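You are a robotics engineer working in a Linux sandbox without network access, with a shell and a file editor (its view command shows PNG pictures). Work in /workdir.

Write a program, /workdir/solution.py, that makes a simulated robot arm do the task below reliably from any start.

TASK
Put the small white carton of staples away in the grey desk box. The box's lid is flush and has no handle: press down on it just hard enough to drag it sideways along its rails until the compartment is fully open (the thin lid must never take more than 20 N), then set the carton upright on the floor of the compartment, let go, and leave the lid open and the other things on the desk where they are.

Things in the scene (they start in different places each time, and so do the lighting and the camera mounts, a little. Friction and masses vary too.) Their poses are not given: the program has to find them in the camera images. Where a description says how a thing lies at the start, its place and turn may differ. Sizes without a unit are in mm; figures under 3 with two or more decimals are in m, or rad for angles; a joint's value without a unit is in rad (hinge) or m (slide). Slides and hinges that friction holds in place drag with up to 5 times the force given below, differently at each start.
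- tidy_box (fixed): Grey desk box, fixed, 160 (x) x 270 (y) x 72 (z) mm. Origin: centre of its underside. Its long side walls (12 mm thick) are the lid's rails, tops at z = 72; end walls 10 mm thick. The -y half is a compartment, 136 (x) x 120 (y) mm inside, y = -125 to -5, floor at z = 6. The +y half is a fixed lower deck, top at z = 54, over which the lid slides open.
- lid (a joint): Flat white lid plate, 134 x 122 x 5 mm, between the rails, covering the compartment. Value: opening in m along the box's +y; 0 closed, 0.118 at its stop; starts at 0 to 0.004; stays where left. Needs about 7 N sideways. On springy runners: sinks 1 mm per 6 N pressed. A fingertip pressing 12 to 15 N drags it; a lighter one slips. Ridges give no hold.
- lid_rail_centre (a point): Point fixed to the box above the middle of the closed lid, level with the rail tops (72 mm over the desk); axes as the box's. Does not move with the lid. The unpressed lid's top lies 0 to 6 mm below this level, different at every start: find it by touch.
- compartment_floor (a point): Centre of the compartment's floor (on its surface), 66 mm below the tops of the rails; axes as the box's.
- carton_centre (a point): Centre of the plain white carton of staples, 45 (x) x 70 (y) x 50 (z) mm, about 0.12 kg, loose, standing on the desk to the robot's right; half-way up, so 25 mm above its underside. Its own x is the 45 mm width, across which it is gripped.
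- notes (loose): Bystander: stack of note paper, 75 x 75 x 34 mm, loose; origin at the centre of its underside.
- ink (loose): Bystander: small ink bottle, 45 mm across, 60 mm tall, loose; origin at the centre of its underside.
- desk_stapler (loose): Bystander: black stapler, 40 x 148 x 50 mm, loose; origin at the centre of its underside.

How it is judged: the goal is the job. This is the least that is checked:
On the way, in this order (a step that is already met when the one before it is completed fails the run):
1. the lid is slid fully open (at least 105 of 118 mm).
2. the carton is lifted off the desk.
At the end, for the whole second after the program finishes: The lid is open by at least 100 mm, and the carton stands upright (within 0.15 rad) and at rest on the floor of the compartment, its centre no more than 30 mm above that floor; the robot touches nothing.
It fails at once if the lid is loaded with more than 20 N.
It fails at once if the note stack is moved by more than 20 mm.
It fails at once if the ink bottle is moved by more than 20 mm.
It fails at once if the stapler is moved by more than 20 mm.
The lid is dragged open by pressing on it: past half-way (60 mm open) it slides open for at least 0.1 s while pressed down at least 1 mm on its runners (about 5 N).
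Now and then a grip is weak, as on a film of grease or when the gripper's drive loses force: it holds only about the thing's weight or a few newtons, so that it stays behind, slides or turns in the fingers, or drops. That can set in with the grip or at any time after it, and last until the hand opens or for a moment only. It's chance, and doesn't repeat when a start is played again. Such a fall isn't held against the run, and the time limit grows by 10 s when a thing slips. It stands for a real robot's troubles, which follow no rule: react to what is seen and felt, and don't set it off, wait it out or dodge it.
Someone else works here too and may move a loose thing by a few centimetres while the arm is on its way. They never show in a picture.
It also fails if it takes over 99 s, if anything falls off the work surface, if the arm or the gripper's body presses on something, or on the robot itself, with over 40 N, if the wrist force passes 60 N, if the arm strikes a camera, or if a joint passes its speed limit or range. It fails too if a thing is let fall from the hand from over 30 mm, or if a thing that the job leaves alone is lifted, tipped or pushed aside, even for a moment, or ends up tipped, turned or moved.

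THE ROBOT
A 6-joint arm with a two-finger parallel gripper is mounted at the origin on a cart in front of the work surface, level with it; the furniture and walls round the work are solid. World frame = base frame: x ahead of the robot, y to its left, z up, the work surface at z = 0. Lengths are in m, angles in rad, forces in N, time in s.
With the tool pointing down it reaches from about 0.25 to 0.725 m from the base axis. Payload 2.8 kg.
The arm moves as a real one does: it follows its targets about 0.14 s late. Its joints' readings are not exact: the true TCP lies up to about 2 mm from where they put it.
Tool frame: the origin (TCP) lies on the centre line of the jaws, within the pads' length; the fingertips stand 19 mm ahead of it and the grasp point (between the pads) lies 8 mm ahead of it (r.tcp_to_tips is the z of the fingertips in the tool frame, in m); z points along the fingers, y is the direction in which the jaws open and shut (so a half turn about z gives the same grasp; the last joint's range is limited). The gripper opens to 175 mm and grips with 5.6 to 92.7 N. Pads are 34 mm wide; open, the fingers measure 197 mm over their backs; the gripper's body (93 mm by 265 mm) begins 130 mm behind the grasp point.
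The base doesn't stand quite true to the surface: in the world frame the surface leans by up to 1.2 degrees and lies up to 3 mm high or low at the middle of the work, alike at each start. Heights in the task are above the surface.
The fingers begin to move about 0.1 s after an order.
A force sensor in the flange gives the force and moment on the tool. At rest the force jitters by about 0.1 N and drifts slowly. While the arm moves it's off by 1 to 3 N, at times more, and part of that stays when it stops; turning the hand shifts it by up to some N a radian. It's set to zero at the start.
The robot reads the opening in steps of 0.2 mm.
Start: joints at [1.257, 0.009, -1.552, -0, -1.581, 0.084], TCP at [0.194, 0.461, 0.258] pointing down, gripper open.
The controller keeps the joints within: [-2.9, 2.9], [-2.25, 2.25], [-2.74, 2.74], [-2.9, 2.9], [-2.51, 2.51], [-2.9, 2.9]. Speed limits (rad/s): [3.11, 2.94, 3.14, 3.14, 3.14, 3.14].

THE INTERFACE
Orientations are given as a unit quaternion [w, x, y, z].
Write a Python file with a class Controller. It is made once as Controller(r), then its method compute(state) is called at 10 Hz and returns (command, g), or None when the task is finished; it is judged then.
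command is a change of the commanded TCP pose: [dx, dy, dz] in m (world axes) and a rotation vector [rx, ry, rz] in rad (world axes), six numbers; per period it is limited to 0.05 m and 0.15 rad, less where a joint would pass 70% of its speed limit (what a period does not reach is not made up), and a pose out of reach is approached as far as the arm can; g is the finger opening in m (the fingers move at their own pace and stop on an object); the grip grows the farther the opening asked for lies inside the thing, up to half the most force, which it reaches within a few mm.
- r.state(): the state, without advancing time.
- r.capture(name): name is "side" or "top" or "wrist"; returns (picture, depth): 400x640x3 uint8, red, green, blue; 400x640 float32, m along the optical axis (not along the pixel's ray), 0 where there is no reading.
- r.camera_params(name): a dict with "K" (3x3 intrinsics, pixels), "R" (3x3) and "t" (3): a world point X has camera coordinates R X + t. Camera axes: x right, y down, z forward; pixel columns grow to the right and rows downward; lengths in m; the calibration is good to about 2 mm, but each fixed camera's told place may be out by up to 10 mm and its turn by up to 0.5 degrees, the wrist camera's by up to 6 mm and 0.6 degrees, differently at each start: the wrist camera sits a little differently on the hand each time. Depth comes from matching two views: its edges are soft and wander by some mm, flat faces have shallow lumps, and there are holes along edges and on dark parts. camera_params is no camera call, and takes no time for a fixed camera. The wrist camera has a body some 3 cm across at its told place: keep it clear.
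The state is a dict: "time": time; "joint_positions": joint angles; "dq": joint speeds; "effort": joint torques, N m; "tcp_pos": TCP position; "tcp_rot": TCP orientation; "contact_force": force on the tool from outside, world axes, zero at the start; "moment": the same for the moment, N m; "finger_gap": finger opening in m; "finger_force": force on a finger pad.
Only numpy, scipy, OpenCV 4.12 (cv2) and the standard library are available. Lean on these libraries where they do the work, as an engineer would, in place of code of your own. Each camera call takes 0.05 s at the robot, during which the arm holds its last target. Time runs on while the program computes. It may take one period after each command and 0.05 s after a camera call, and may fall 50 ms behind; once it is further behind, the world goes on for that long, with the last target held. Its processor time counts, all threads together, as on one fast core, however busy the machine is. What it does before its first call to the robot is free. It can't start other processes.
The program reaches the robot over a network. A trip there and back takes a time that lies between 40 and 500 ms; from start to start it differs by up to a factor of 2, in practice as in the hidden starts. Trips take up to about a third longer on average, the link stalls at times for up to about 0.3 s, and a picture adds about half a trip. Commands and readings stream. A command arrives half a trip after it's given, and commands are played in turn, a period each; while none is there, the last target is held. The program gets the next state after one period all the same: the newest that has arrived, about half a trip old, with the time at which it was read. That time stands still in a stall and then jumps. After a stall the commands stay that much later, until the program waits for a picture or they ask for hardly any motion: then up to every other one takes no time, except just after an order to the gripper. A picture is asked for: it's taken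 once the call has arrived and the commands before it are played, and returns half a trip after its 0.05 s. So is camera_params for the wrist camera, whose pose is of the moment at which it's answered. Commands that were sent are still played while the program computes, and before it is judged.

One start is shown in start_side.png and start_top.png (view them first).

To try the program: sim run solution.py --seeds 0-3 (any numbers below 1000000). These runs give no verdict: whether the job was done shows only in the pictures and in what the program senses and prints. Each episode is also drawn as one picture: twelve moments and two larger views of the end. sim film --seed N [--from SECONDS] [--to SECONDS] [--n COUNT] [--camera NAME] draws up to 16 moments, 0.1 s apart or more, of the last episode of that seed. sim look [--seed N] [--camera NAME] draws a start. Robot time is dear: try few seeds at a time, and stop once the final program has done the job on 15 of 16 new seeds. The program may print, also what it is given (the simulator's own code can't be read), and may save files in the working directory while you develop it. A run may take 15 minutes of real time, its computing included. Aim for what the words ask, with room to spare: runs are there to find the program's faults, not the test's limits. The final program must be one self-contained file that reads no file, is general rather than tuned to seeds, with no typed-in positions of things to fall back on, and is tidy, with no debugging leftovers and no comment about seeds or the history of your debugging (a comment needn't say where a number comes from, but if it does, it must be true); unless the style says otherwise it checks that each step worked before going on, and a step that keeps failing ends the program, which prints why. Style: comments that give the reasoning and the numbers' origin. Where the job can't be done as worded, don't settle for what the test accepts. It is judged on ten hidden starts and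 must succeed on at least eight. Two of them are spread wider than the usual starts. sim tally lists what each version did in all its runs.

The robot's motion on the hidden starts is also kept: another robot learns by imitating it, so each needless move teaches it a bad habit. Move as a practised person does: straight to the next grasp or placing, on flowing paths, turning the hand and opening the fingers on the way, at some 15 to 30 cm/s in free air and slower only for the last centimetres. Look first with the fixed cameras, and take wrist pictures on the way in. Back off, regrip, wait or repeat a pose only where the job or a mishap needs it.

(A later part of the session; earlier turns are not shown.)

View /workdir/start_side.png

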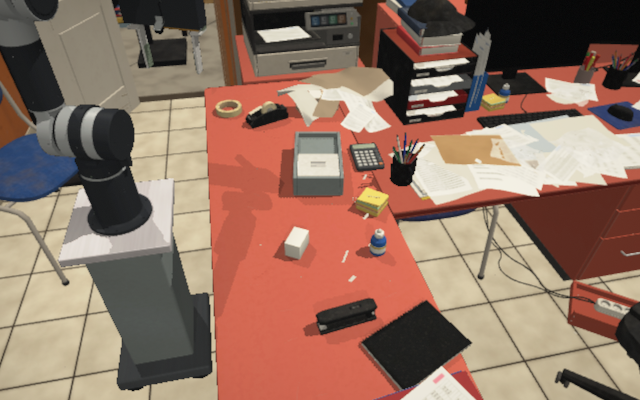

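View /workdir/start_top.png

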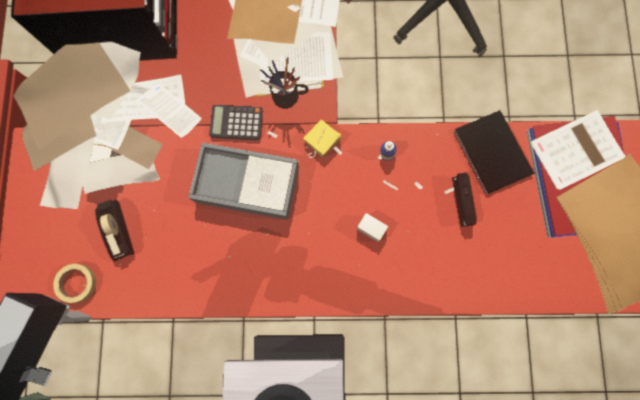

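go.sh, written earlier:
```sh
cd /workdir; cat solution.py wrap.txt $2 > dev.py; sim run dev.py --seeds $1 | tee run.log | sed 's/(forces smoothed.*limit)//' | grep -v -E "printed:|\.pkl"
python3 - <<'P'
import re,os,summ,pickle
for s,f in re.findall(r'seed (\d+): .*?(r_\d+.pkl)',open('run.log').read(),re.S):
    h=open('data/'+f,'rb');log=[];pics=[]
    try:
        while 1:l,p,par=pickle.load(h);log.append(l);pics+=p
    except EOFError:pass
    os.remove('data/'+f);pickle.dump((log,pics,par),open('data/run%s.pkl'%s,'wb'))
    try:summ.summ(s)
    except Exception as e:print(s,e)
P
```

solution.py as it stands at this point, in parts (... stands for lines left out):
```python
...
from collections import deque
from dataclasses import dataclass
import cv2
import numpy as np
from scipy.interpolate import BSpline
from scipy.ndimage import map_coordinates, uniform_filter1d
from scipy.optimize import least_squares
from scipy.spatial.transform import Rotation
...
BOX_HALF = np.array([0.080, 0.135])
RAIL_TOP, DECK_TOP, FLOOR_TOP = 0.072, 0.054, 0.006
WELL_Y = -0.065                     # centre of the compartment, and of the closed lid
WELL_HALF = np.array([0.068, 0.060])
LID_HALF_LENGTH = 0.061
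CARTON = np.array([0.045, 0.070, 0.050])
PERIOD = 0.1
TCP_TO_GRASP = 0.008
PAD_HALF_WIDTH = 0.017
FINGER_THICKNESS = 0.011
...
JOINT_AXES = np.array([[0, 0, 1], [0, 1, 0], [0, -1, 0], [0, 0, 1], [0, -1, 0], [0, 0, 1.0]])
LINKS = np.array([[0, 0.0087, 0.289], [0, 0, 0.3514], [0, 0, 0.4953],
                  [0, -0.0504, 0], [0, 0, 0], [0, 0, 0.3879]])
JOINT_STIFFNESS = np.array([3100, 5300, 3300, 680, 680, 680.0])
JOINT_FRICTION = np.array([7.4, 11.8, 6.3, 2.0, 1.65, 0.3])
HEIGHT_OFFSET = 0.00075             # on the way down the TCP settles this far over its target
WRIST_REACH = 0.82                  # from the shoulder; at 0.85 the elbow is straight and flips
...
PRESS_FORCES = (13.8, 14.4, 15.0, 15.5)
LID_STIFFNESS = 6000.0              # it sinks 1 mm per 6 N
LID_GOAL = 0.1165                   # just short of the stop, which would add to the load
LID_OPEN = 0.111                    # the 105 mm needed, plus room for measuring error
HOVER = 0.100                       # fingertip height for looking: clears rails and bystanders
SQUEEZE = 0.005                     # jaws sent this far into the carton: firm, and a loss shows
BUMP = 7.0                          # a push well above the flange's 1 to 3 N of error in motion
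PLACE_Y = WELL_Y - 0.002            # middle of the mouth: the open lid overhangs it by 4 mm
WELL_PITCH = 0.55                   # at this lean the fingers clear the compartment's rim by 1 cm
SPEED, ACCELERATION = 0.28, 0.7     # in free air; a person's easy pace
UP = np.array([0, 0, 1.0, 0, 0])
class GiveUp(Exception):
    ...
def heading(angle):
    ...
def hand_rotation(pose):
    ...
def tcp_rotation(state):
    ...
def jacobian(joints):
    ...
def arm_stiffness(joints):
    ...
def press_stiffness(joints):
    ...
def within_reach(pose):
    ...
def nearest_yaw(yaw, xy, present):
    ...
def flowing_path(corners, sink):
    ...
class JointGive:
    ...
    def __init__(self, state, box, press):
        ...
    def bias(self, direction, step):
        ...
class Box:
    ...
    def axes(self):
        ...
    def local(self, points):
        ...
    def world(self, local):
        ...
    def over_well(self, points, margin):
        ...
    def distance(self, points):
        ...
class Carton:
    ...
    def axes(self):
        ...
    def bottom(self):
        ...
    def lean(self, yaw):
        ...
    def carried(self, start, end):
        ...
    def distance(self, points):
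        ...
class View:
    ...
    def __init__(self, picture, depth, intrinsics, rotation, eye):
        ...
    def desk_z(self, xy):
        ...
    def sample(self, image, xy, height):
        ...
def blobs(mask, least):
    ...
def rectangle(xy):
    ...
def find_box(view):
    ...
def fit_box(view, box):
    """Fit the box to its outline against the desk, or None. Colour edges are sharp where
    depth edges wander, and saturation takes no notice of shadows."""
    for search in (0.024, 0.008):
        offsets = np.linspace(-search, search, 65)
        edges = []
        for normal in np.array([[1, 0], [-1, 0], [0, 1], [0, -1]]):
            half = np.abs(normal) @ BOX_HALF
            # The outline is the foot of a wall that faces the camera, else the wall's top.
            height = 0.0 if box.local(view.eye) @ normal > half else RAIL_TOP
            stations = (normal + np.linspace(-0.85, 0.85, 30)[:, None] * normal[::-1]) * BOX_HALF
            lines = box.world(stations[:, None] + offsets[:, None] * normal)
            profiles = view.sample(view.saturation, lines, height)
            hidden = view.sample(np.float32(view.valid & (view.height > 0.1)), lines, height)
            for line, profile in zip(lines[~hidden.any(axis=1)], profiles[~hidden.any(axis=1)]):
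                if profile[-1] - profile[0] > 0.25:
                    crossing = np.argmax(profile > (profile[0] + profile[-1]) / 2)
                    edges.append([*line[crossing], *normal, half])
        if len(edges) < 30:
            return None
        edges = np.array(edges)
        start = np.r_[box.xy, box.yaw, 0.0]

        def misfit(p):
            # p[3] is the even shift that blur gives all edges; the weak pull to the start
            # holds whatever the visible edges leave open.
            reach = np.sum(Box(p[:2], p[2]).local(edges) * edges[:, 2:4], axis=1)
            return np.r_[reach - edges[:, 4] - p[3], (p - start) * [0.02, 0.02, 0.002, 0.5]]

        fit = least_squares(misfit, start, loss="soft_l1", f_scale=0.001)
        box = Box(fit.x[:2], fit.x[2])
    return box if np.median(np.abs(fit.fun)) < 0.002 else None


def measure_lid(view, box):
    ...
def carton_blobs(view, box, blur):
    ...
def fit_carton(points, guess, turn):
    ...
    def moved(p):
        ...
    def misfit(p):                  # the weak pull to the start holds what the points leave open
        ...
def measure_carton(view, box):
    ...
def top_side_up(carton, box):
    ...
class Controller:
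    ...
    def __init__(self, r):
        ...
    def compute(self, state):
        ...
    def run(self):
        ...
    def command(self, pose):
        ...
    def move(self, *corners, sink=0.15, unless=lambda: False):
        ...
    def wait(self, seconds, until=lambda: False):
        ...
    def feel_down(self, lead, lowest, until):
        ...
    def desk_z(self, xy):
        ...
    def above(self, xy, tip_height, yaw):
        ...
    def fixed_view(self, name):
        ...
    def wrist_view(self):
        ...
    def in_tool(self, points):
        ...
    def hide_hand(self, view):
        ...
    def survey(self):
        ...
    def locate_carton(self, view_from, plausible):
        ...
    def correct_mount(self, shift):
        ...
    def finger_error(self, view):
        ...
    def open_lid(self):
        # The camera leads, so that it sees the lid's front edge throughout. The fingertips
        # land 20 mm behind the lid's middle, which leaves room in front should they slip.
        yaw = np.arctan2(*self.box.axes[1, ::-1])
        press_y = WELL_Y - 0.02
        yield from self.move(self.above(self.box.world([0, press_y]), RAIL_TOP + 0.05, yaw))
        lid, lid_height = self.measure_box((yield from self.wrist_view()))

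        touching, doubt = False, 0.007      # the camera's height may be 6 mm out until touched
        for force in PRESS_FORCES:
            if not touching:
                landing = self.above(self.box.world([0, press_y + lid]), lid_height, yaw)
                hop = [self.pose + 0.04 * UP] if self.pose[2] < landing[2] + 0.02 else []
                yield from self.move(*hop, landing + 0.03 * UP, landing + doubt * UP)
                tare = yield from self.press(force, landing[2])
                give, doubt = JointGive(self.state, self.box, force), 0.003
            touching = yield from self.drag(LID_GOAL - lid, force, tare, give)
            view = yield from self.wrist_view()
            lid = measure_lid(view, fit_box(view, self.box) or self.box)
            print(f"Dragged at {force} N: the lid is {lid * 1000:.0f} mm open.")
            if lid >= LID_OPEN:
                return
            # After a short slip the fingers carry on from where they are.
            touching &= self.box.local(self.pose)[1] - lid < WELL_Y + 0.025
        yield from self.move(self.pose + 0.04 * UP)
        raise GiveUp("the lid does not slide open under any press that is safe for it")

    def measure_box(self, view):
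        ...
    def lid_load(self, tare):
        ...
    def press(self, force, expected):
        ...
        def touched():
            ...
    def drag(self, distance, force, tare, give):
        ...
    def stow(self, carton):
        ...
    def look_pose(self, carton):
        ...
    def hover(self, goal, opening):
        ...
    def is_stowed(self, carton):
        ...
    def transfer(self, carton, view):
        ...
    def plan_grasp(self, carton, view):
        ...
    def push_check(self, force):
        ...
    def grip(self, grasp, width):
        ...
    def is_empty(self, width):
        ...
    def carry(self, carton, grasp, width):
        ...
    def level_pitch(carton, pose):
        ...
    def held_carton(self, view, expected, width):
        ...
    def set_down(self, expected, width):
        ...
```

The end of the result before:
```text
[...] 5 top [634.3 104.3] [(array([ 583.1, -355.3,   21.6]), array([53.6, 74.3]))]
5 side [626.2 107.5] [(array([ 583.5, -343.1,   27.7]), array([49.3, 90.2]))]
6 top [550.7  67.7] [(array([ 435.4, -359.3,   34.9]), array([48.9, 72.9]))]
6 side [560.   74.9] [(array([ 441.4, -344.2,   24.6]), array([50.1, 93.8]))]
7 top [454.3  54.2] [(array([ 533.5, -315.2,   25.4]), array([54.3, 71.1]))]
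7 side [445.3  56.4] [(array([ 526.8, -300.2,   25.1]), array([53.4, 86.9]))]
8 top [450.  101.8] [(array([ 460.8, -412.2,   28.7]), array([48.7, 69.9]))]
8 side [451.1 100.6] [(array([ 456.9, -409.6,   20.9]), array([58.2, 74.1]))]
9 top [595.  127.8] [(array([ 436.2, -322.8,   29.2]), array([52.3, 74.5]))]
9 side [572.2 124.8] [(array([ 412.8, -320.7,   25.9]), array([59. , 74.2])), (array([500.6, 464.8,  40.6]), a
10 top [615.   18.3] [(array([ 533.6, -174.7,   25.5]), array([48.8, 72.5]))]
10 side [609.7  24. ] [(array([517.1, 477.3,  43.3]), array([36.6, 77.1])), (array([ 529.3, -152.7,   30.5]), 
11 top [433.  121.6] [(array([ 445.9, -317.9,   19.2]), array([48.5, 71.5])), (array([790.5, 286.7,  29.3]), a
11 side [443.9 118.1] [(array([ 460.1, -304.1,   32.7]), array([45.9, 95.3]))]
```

```bash
cd /workdir; python3 - <<'E'
import pickle,numpy as np,cv2,solution as S
ims=[]
for s in (1,4,5,6,7,8,9,10,11):
    log,pics,par=pickle.load(open('data/run%d.pkl'%s,'rb'));n,o,st,m,b=pics[2]
    print(s,S.Box(*pics[-1][4]).local(st['tcp_pos']).round(3));ims.append(o[0][100:340,170:470,::-1])
cv2.imwrite('pics/m.png',np.vstack([np.hstack(ims[i*3:i*3+3]) for i in range(3)]))
E
```

View /workdir/pics/m.png

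```text
1 [-0.001 -0.082]
4 [-0.004 -0.086]
5 [-0.   -0.08]
6 [ 0.004 -0.085]
7 [-0.002 -0.085]
8 [ 0.001 -0.09 ]
9 [ 0.    -0.084]
10 [-0.002 -0.08 ]
11 [-0.006 -0.089]
```

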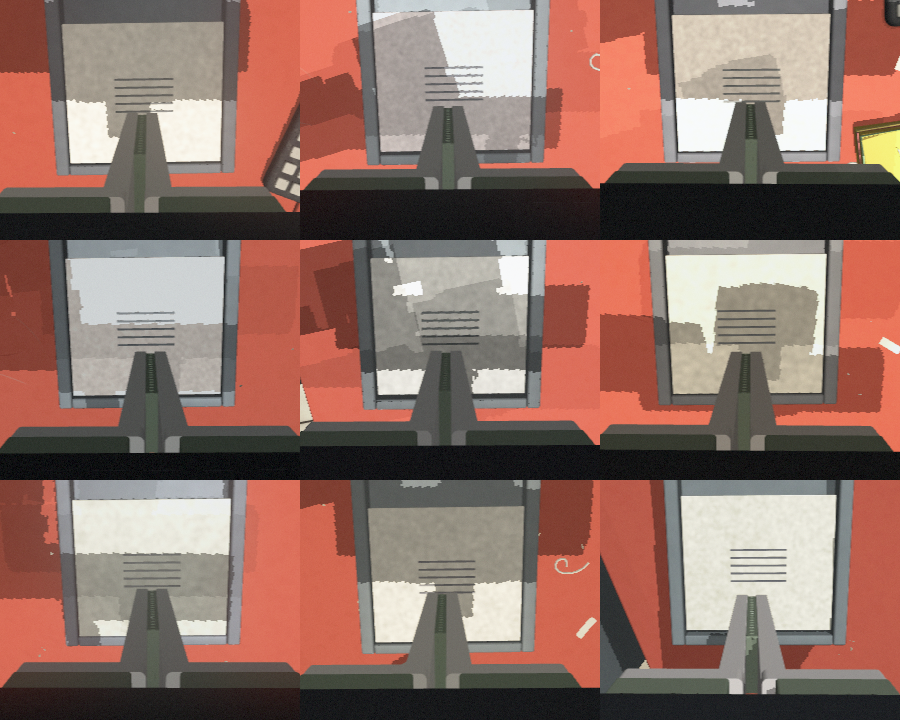

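```bash
cd /workdir; python3 - <<'E'
s=open('solution.py').read()
def rep(a,b):
    global s
    assert s.count(a)==1,a
    s=s.replace(a,b)
i=s.index("        # The camera leads");j=s.index("        lid, lid_height =")
s=s[:i]+'''        # The camera leads, so that it sees the lid's front edge throughout. The fingertips
        # land 25 mm behind the lid's middle, which leaves room in front should they slip;
        # the look is from 12 mm farther back, where the hand leaves the end wall in view.
        yaw = np.arctan2(*self.box.axes[1, ::-1])
        press_y = WELL_Y - 0.025
        yield from self.move(self.above(self.box.world([0, press_y - 0.012]), RAIL_TOP + 0.05, yaw))
'''+s[j:]
rep("for search in (0.024, 0.008):","for search in (0.024, 0.012, 0.006):    # a fixed camera may be some 20 mm out")
open('solution.py','w').write(s)
E
bash go.sh 11-11 d4.txt; bash go.sh 12-13 d3.txt
```

```text
seed 11: stopped at 19.70 s: the force at the wrist passed 60 N (19.7 s, 0.07 s of it while the program computed)
  peaks : {'wrist_N': 61.12, 'joint_speed': 0.26}
    mount [-0.3  5.   0. ]
    mount [0.  0.  1.3]
    Dragged at 13.8 N: the lid is 116 mm open.
    t 15.1 carton in box frame [ 152.4 -411.1] bottom -1.8 tilt 0.014
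    INJECT 18.3583
    The carton is not in the fingers: looking for it again.
seed 11 drawn, picture: /workdir/pics/film_28_11.png
1 run
S11 box [445.  122.3] -19 press 1.9s Nmax 14.2 Fzmax 14.3 Nmin 13.7 Nmed 13.7 T 12.7 lat 4.1 |F| 19.0 travel 113.5 end 19.5
seed 12: ran (61.64 s, 0.09 s of it while the program computed)
  peaks : {'wrist_N': 19.03, 'joint_speed': 0.23}
    mount [ 1.4 -1.5  0. ]
    mount [ 0.   0.  -3.2]
    Dragged at 13.8 N: the lid is 116 mm open.
    t 15.6 carton in box frame [ -18.4 -345.7] bottom -0.5 tilt 0.011
    INJECT 18.4167
    The carton is not in the fingers: looking for it again.
    t 22.5 carton in box frame [ -66.5 -179. ] bottom -0.7 tilt 1.579
    held (array([ 0.8, -0.2, 10.4]), 0.0)
    t 30.9 carton in box frame [  0.3 -67.7] bottom 5.9 tilt 1.573
    held (array([ 1.3, -0.2, 11.1]), 0.0)
    t 38.8 carton in box frame [ -0.  -67.9] bottom 5.7 tilt 1.565
    The carton is not in the fingers: looking for it again.
    t 42.4 carton in box frame [ -0.6 -68.5] bottom 5.7 tilt 1.570
    The carton is not in the fingers: looking for it again.
    t 45.8 carton in box frame [ -1.1 -68.8] bottom 5.0 tilt 1.568
    held (array([ 0. , -0.3, 10.2]), 0.0)
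    t 53.7 carton in box frame [  0.  -67.5] bottom 5.8 tilt 1.571
    held (array([ 0.9, -0.3, 11. ]), 0.0)
    Stopping: the carton is still not standing in the compartment after several tries.
seed 13: ran (35.09 s, 0.13 s of it while the program computed)
  peaks : {'wrist_N': 19.29, 'joint_speed': 0.23}; upsets: ['carton was moved 32 mm at 4.0 s']
    mount [-2.9  0.5 -0. ]
    mount [ 0.  0. -2.]
    Dragged at 13.8 N: the lid is 116 mm open.
    t 16.1 carton in box frame [  43.4 -301.1] bottom -0.4 tilt 0.015
    INJECT 19.0167
    The carton is not in the fingers: looking for it again.
    t 21.4 carton in box frame [  -7.1 -160.8] bottom -0.7 tilt 0.018
    grasp (array([ 0.56629221, -0.14088427,  0.03014808,  1.35744725,  0.        ]), np.float64(0.07), np.float64(0.11047020698907314))
    The carton is not in the fingers: looking for it again.
    t 25.3 carton in box frame [   3.6 -174.9] bottom 0.3 tilt 0.006
    held (array([ 1.7, -0.2,  9.1]), -0.005)
    t 33.7 carton in box frame [  0.9 -67.3] bottom 6.0 tilt 0.006
    Done: the lid is open and the carton stands in the compartment.
seed 12 drawn, picture: /workdir/pics/film_30_12.png
seed 13 drawn, picture: /workdir/pics/film_30_13.png
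2 run
S12 box [605.9  63.2] -13 press 2.3s Nmax 14.5 Fzmax 14.3 Nmin 13.5 Nmed 13.6 T 12.7 lat 3.2 |F| 19.1 travel 113.5 end 60.1
S13 box [599.6  16.6] -9 press 2.4s Nmax 14.9 Fzmax 14.7 Nmin 13.2 Nmed 13.5 T 12.3 lat 3.9 |F| 19.4 travel 113.4 end 33.2
```

```bash
cd /workdir; python3 - <<'E'
import pickle,numpy as np,cv2,solution as S
np.set_printoptions(precision=2,suppress=True,linewidth=250)
class R: tcp_to_tips=.019
ims=[]
for s,ks in ((12,(5,6,7,9)),(13,(5,6))):
    log,pics,par=pickle.load(open('data/run%d.pkl'%s,'rb'));pics=pics[:2]+[p for p in pics if p[0]=='wrist'];print(len(pics))
    for k,(n,o,st,m,b) in enumerate(pics):
        if k<5 or k>10:continue
        c=S.Controller(R);c.state=st;T=S.tcp_rotation(st).as_matrix();v=S.View(*o,m[0],m[1]@T.T,st['tcp_pos']+T@m[2]);c.hide_hand(v);C=S.measure_carton(v,S.Box(*b))
        print(s,k,st['time'],C and (C.axes.ravel(),C.centre[2]-C.bottom))
        if k in ks:ims.append(o[0][...,::-1])
    for tag,st,p,b,o in log:
        if 'grip/wait' in tag and st['time']>21 and st['time']<41: print(tag,'%.2f'%st['time'],p[3:],st['contact_force'],'%.1f %.1f %.1f'%(o[1]*1e3,st['finger_gap']*1e3,st['finger_force']))
cv2.imwrite('pics/m.png',np.vstack([np.hstack(ims[i*3:i*3+3]) for i in range(2)]))
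log,pics,par=pickle.load(open('data/run11.pkl','rb'))
for tag,st,p,b,o in log[-14:]: print(tag,'%.2f'%st['time'],p[:3]*1e3,st['tcp_pos']*1e3,st['contact_force'],'%.1f %.1f'%(st['finger_gap']*1e3,st['finger_force']))
E
sim film --seed 11 --from 18.6 --to 19.7 --n 12 --camera wrist
```

View /workdir/pics/m.png

View /workdir/pics/part_2_11.png

```text
16
12 5 20.6917 None
12 6 22.5083 (array([ 0.01, -0.01, -1.  , -0.08, -1.  ,  0.01, -1.  ,  0.08, -0.01]), np.float64(0.023140902431324415))
12 7 27.0167 None
12 8 30.8917 (array([-0.  , -0.01, -1.  , -0.24, -0.97,  0.01, -0.97,  0.24, -0.  ]), np.float64(0.022888808619845023))
12 9 35.075 None
12 10 38.8083 (array([ 0.  , -0.01, -1.  ,  0.19,  0.98, -0.01,  0.98, -0.19,  0.01]), np.float64(0.02307773103059816))
transfer/grip/wait 23.53 [1.49 0.  ] [ 0.02 -0.14 -0.22] 45.0 90.3 0.0
transfer/grip/wait 23.63 [1.49 0.  ] [-0.32 -0.69 -1.45] 45.0 90.3 0.0
transfer/grip/wait 23.73 [1.49 0.  ] [-0.05 -0.9  -0.76] 45.0 90.3 0.0
transfer/grip/wait 23.83 [1.49 0.  ] [-0.36 -0.19 -0.56] 45.0 90.3 0.0
transfer/grip/wait 23.93 [1.49 0.  ] [-0.15 -0.12  0.12] 45.0 84.9 0.0
transfer/grip/wait 24.02 [1.49 0.  ] [-0.31 -0.11  0.05] 45.0 63.0 0.0
transfer/grip/wait 31.88 [1.33 0.  ] [0.01 0.09 0.05] 45.0 90.2 0.0
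transfer/grip/wait 32.00 [1.33 0.  ] [-0.62 -0.44 -0.23] 45.0 90.2 0.0
transfer/grip/wait 32.08 [1.33 0.  ] [-0.15 -0.18  0.02] 45.0 90.2 0.0
transfer/grip/wait 32.18 [1.33 0.  ] [-0.56  0.07 -0.21] 45.0 90.2 0.0
transfer/grip/wait 32.30 [1.33 0.  ] [-0.63 -0.33  0.68] 45.0 83.2 0.0
transfer/grip/wait 32.40 [1.33 0.  ] [-0.38 -0.49  0.26] 45.0 60.6 0.0
transfer/grip/wait 39.80 [1.38 0.  ] [ 0.   -0.57  0.4 ] 45.0 90.3 0.0
transfer/grip/wait 39.91 [1.38 0.  ] [-0.47  0.4  -0.68] 45.0 90.3 0.0
transfer/grip/wait 40.01 [1.38 0.  ] [-0.3  -0.08 -0.44] 45.0 90.3 0.0
transfer/grip/wait 40.10 [1.38 0.  ] [-1.21 -0.2   0.09] 45.0 90.3 0.0
transfer/grip/wait 40.20 [1.38 0.  ] [-0.83 -0.24  0.69] 45.0 83.3 0.0
transfer/grip/wait 40.29 [1.38 0.  ] [-0.96  0.07  0.39] 45.0 62.8 0.0
9
13 5 21.3833 (array([ 0.21,  0.98,  0.02, -0.98,  0.21, -0.01, -0.01, -0.01,  1.  ]), np.float64(0.02567211871201482))
13 6 25.2917 (array([-0.98,  0.2 , -0.01, -0.2 , -0.98, -0.  , -0.01,  0.  ,  1.  ]), np.float64(0.025126857498326185))
13 7 29.9 None
13 8 33.6583 (array([-0.99,  0.13, -0.  , -0.13, -0.99,  0.  , -0.  ,  0.  ,  1.  ]), np.float64(0.025243812385940215))
transfer/grip/wait 22.73 [1.36 0.  ] [ 0.67 -0.16  0.79] 65.0 110.5 0.0
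transfer/grip/wait 22.83 [1.36 0.  ] [ 0.6  -0.04  0.34] 65.0 110.5 0.0
transfer/grip/wait 22.93 [1.36 0.  ] [ 0.66 -0.23 -0.87] 65.0 110.5 0.0
transfer/grip/wait 23.03 [1.36 0.  ] [ 0.23  0.13 -0.34] 65.0 110.5 0.0
transfer/grip/wait 23.07 [1.36 0.  ] [ 0.55  0.32 -1.43] 65.0 110.5 0.0
transfer/grip/wait 23.22 [1.36 0.  ] [ 0.46 -0.21 -0.45] 65.0 108.6 0.0
transfer/grip/wait 23.32 [1.36 0.  ] [ 0.55 -0.29  0.09] 65.0 87.1 0.0
transfer/grip/wait 23.43 [1.36 0.  ] [ 0.92 -0.36 -0.03] 65.0 67.9 0.2
transfer/grip/wait 23.54 [1.36 0.  ] [ 1.24 -0.23  0.75] 65.0 65.3 0.3
transfer/grip/wait 23.60 [1.36 0.  ] [ 1.16 -0.37  1.11] 65.0 65.0 0.4
transfer/grip/wait 26.38 [1.37 0.  ] [-0.03  0.17  0.53] 40.0 85.2 0.0
transfer/grip/wait 26.48 [1.37 0.  ] [ 0.55 -0.57  0.23] 40.0 85.2 0.0
transfer/grip/wait 26.58 [1.37 0.  ] [ 0.53 -0.32 -0.46] 40.0 85.2 0.0
transfer/grip/wait 26.69 [1.37 0.  ] [ 0.35 -0.22 -0.23] 40.0 85.2 0.0
transfer/grip/wait 26.78 [1.37 0.  ] [-0.14 -0.25  0.37] 40.0 84.3 0.0
transfer/grip/wait 26.89 [1.37 0.  ] [-0.08 -0.22  0.33] 40.0 63.9 0.0
transfer/grip/wait 26.89 [1.37 0.  ] [-0.08 -0.22  0.33] 40.0 63.9 0.0
transfer/carry/move 18.26 [431.25 -22.18 131.96] [ 445.64 -148.47  134.76] [ 0.6   0.14 -2.18] 44.7 46.3
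transfer/carry/move 18.36 [428.87   3.22 131.96] [ 443.13 -120.84  134.79] [ 0.82 -1.42 -0.51] 44.7 46.3
transfer/carry/move 18.46 [426.9   24.31 131.07] [440.61 -93.22 134.81] [-0.62 -0.73 -2.77] 44.7 46.3
transfer/carry/move 18.54 [425.55  38.64 125.62] [438.5  -70.17 134.81] [ 0.38 -1.23 -0.25] 44.7 46.3
transfer/carry/move 18.54 [424.79  46.79 118.36] [438.5  -70.17 134.81] [ 0.38 -1.23 -0.25] 44.7 46.3
transfer/carry/move 18.75 [424.35  51.47 111.25] [433.36 -13.88 134.95] [-0.24  1.87  0.77] 47.1 0.0
transfer/carry/move 18.86 [424.07  54.46 104.21] [431.8    2.12 135.17] [1.   0.5  1.03] 47.9 0.0
transfer/carry/move 18.96 [423.89  56.43  97.2 ] [430.2   12.87 134.22] [-0.23 -1.38  0.98] 48.0 0.0
transfer/carry/move 19.04 [423.77  57.69  90.2 ] [427.6   25.75 132.11] [-0.35  0.05  0.29] 48.0 0.0
transfer/carry/move 19.15 [423.7   58.39  83.46] [426.54  39.93 127.51] [-0.07  1.58  1.  ] 43.1 0.0
hover 19.25 [423.78  58.02  84.57] [426.03  47.82 120.6 ] [-0.41  0.35  1.07] 40.4 0.0
hover 19.36 [424.11  56.54  88.98] [424.94  52.35 111.27] [-0.03 -0.28  0.01] 40.1 0.0
hover 19.46 [424.73  53.71  97.44] [424.35  54.85 103.17] [-0.6   0.38  0.52] 40.1 0.0
hover 19.53 [425.41  50.61 106.72] [424.14  56.2   97.53] [ 0.15 -0.4   0.41] 40.1 0.0
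picture: /workdir/pics/part_2_11.png
```

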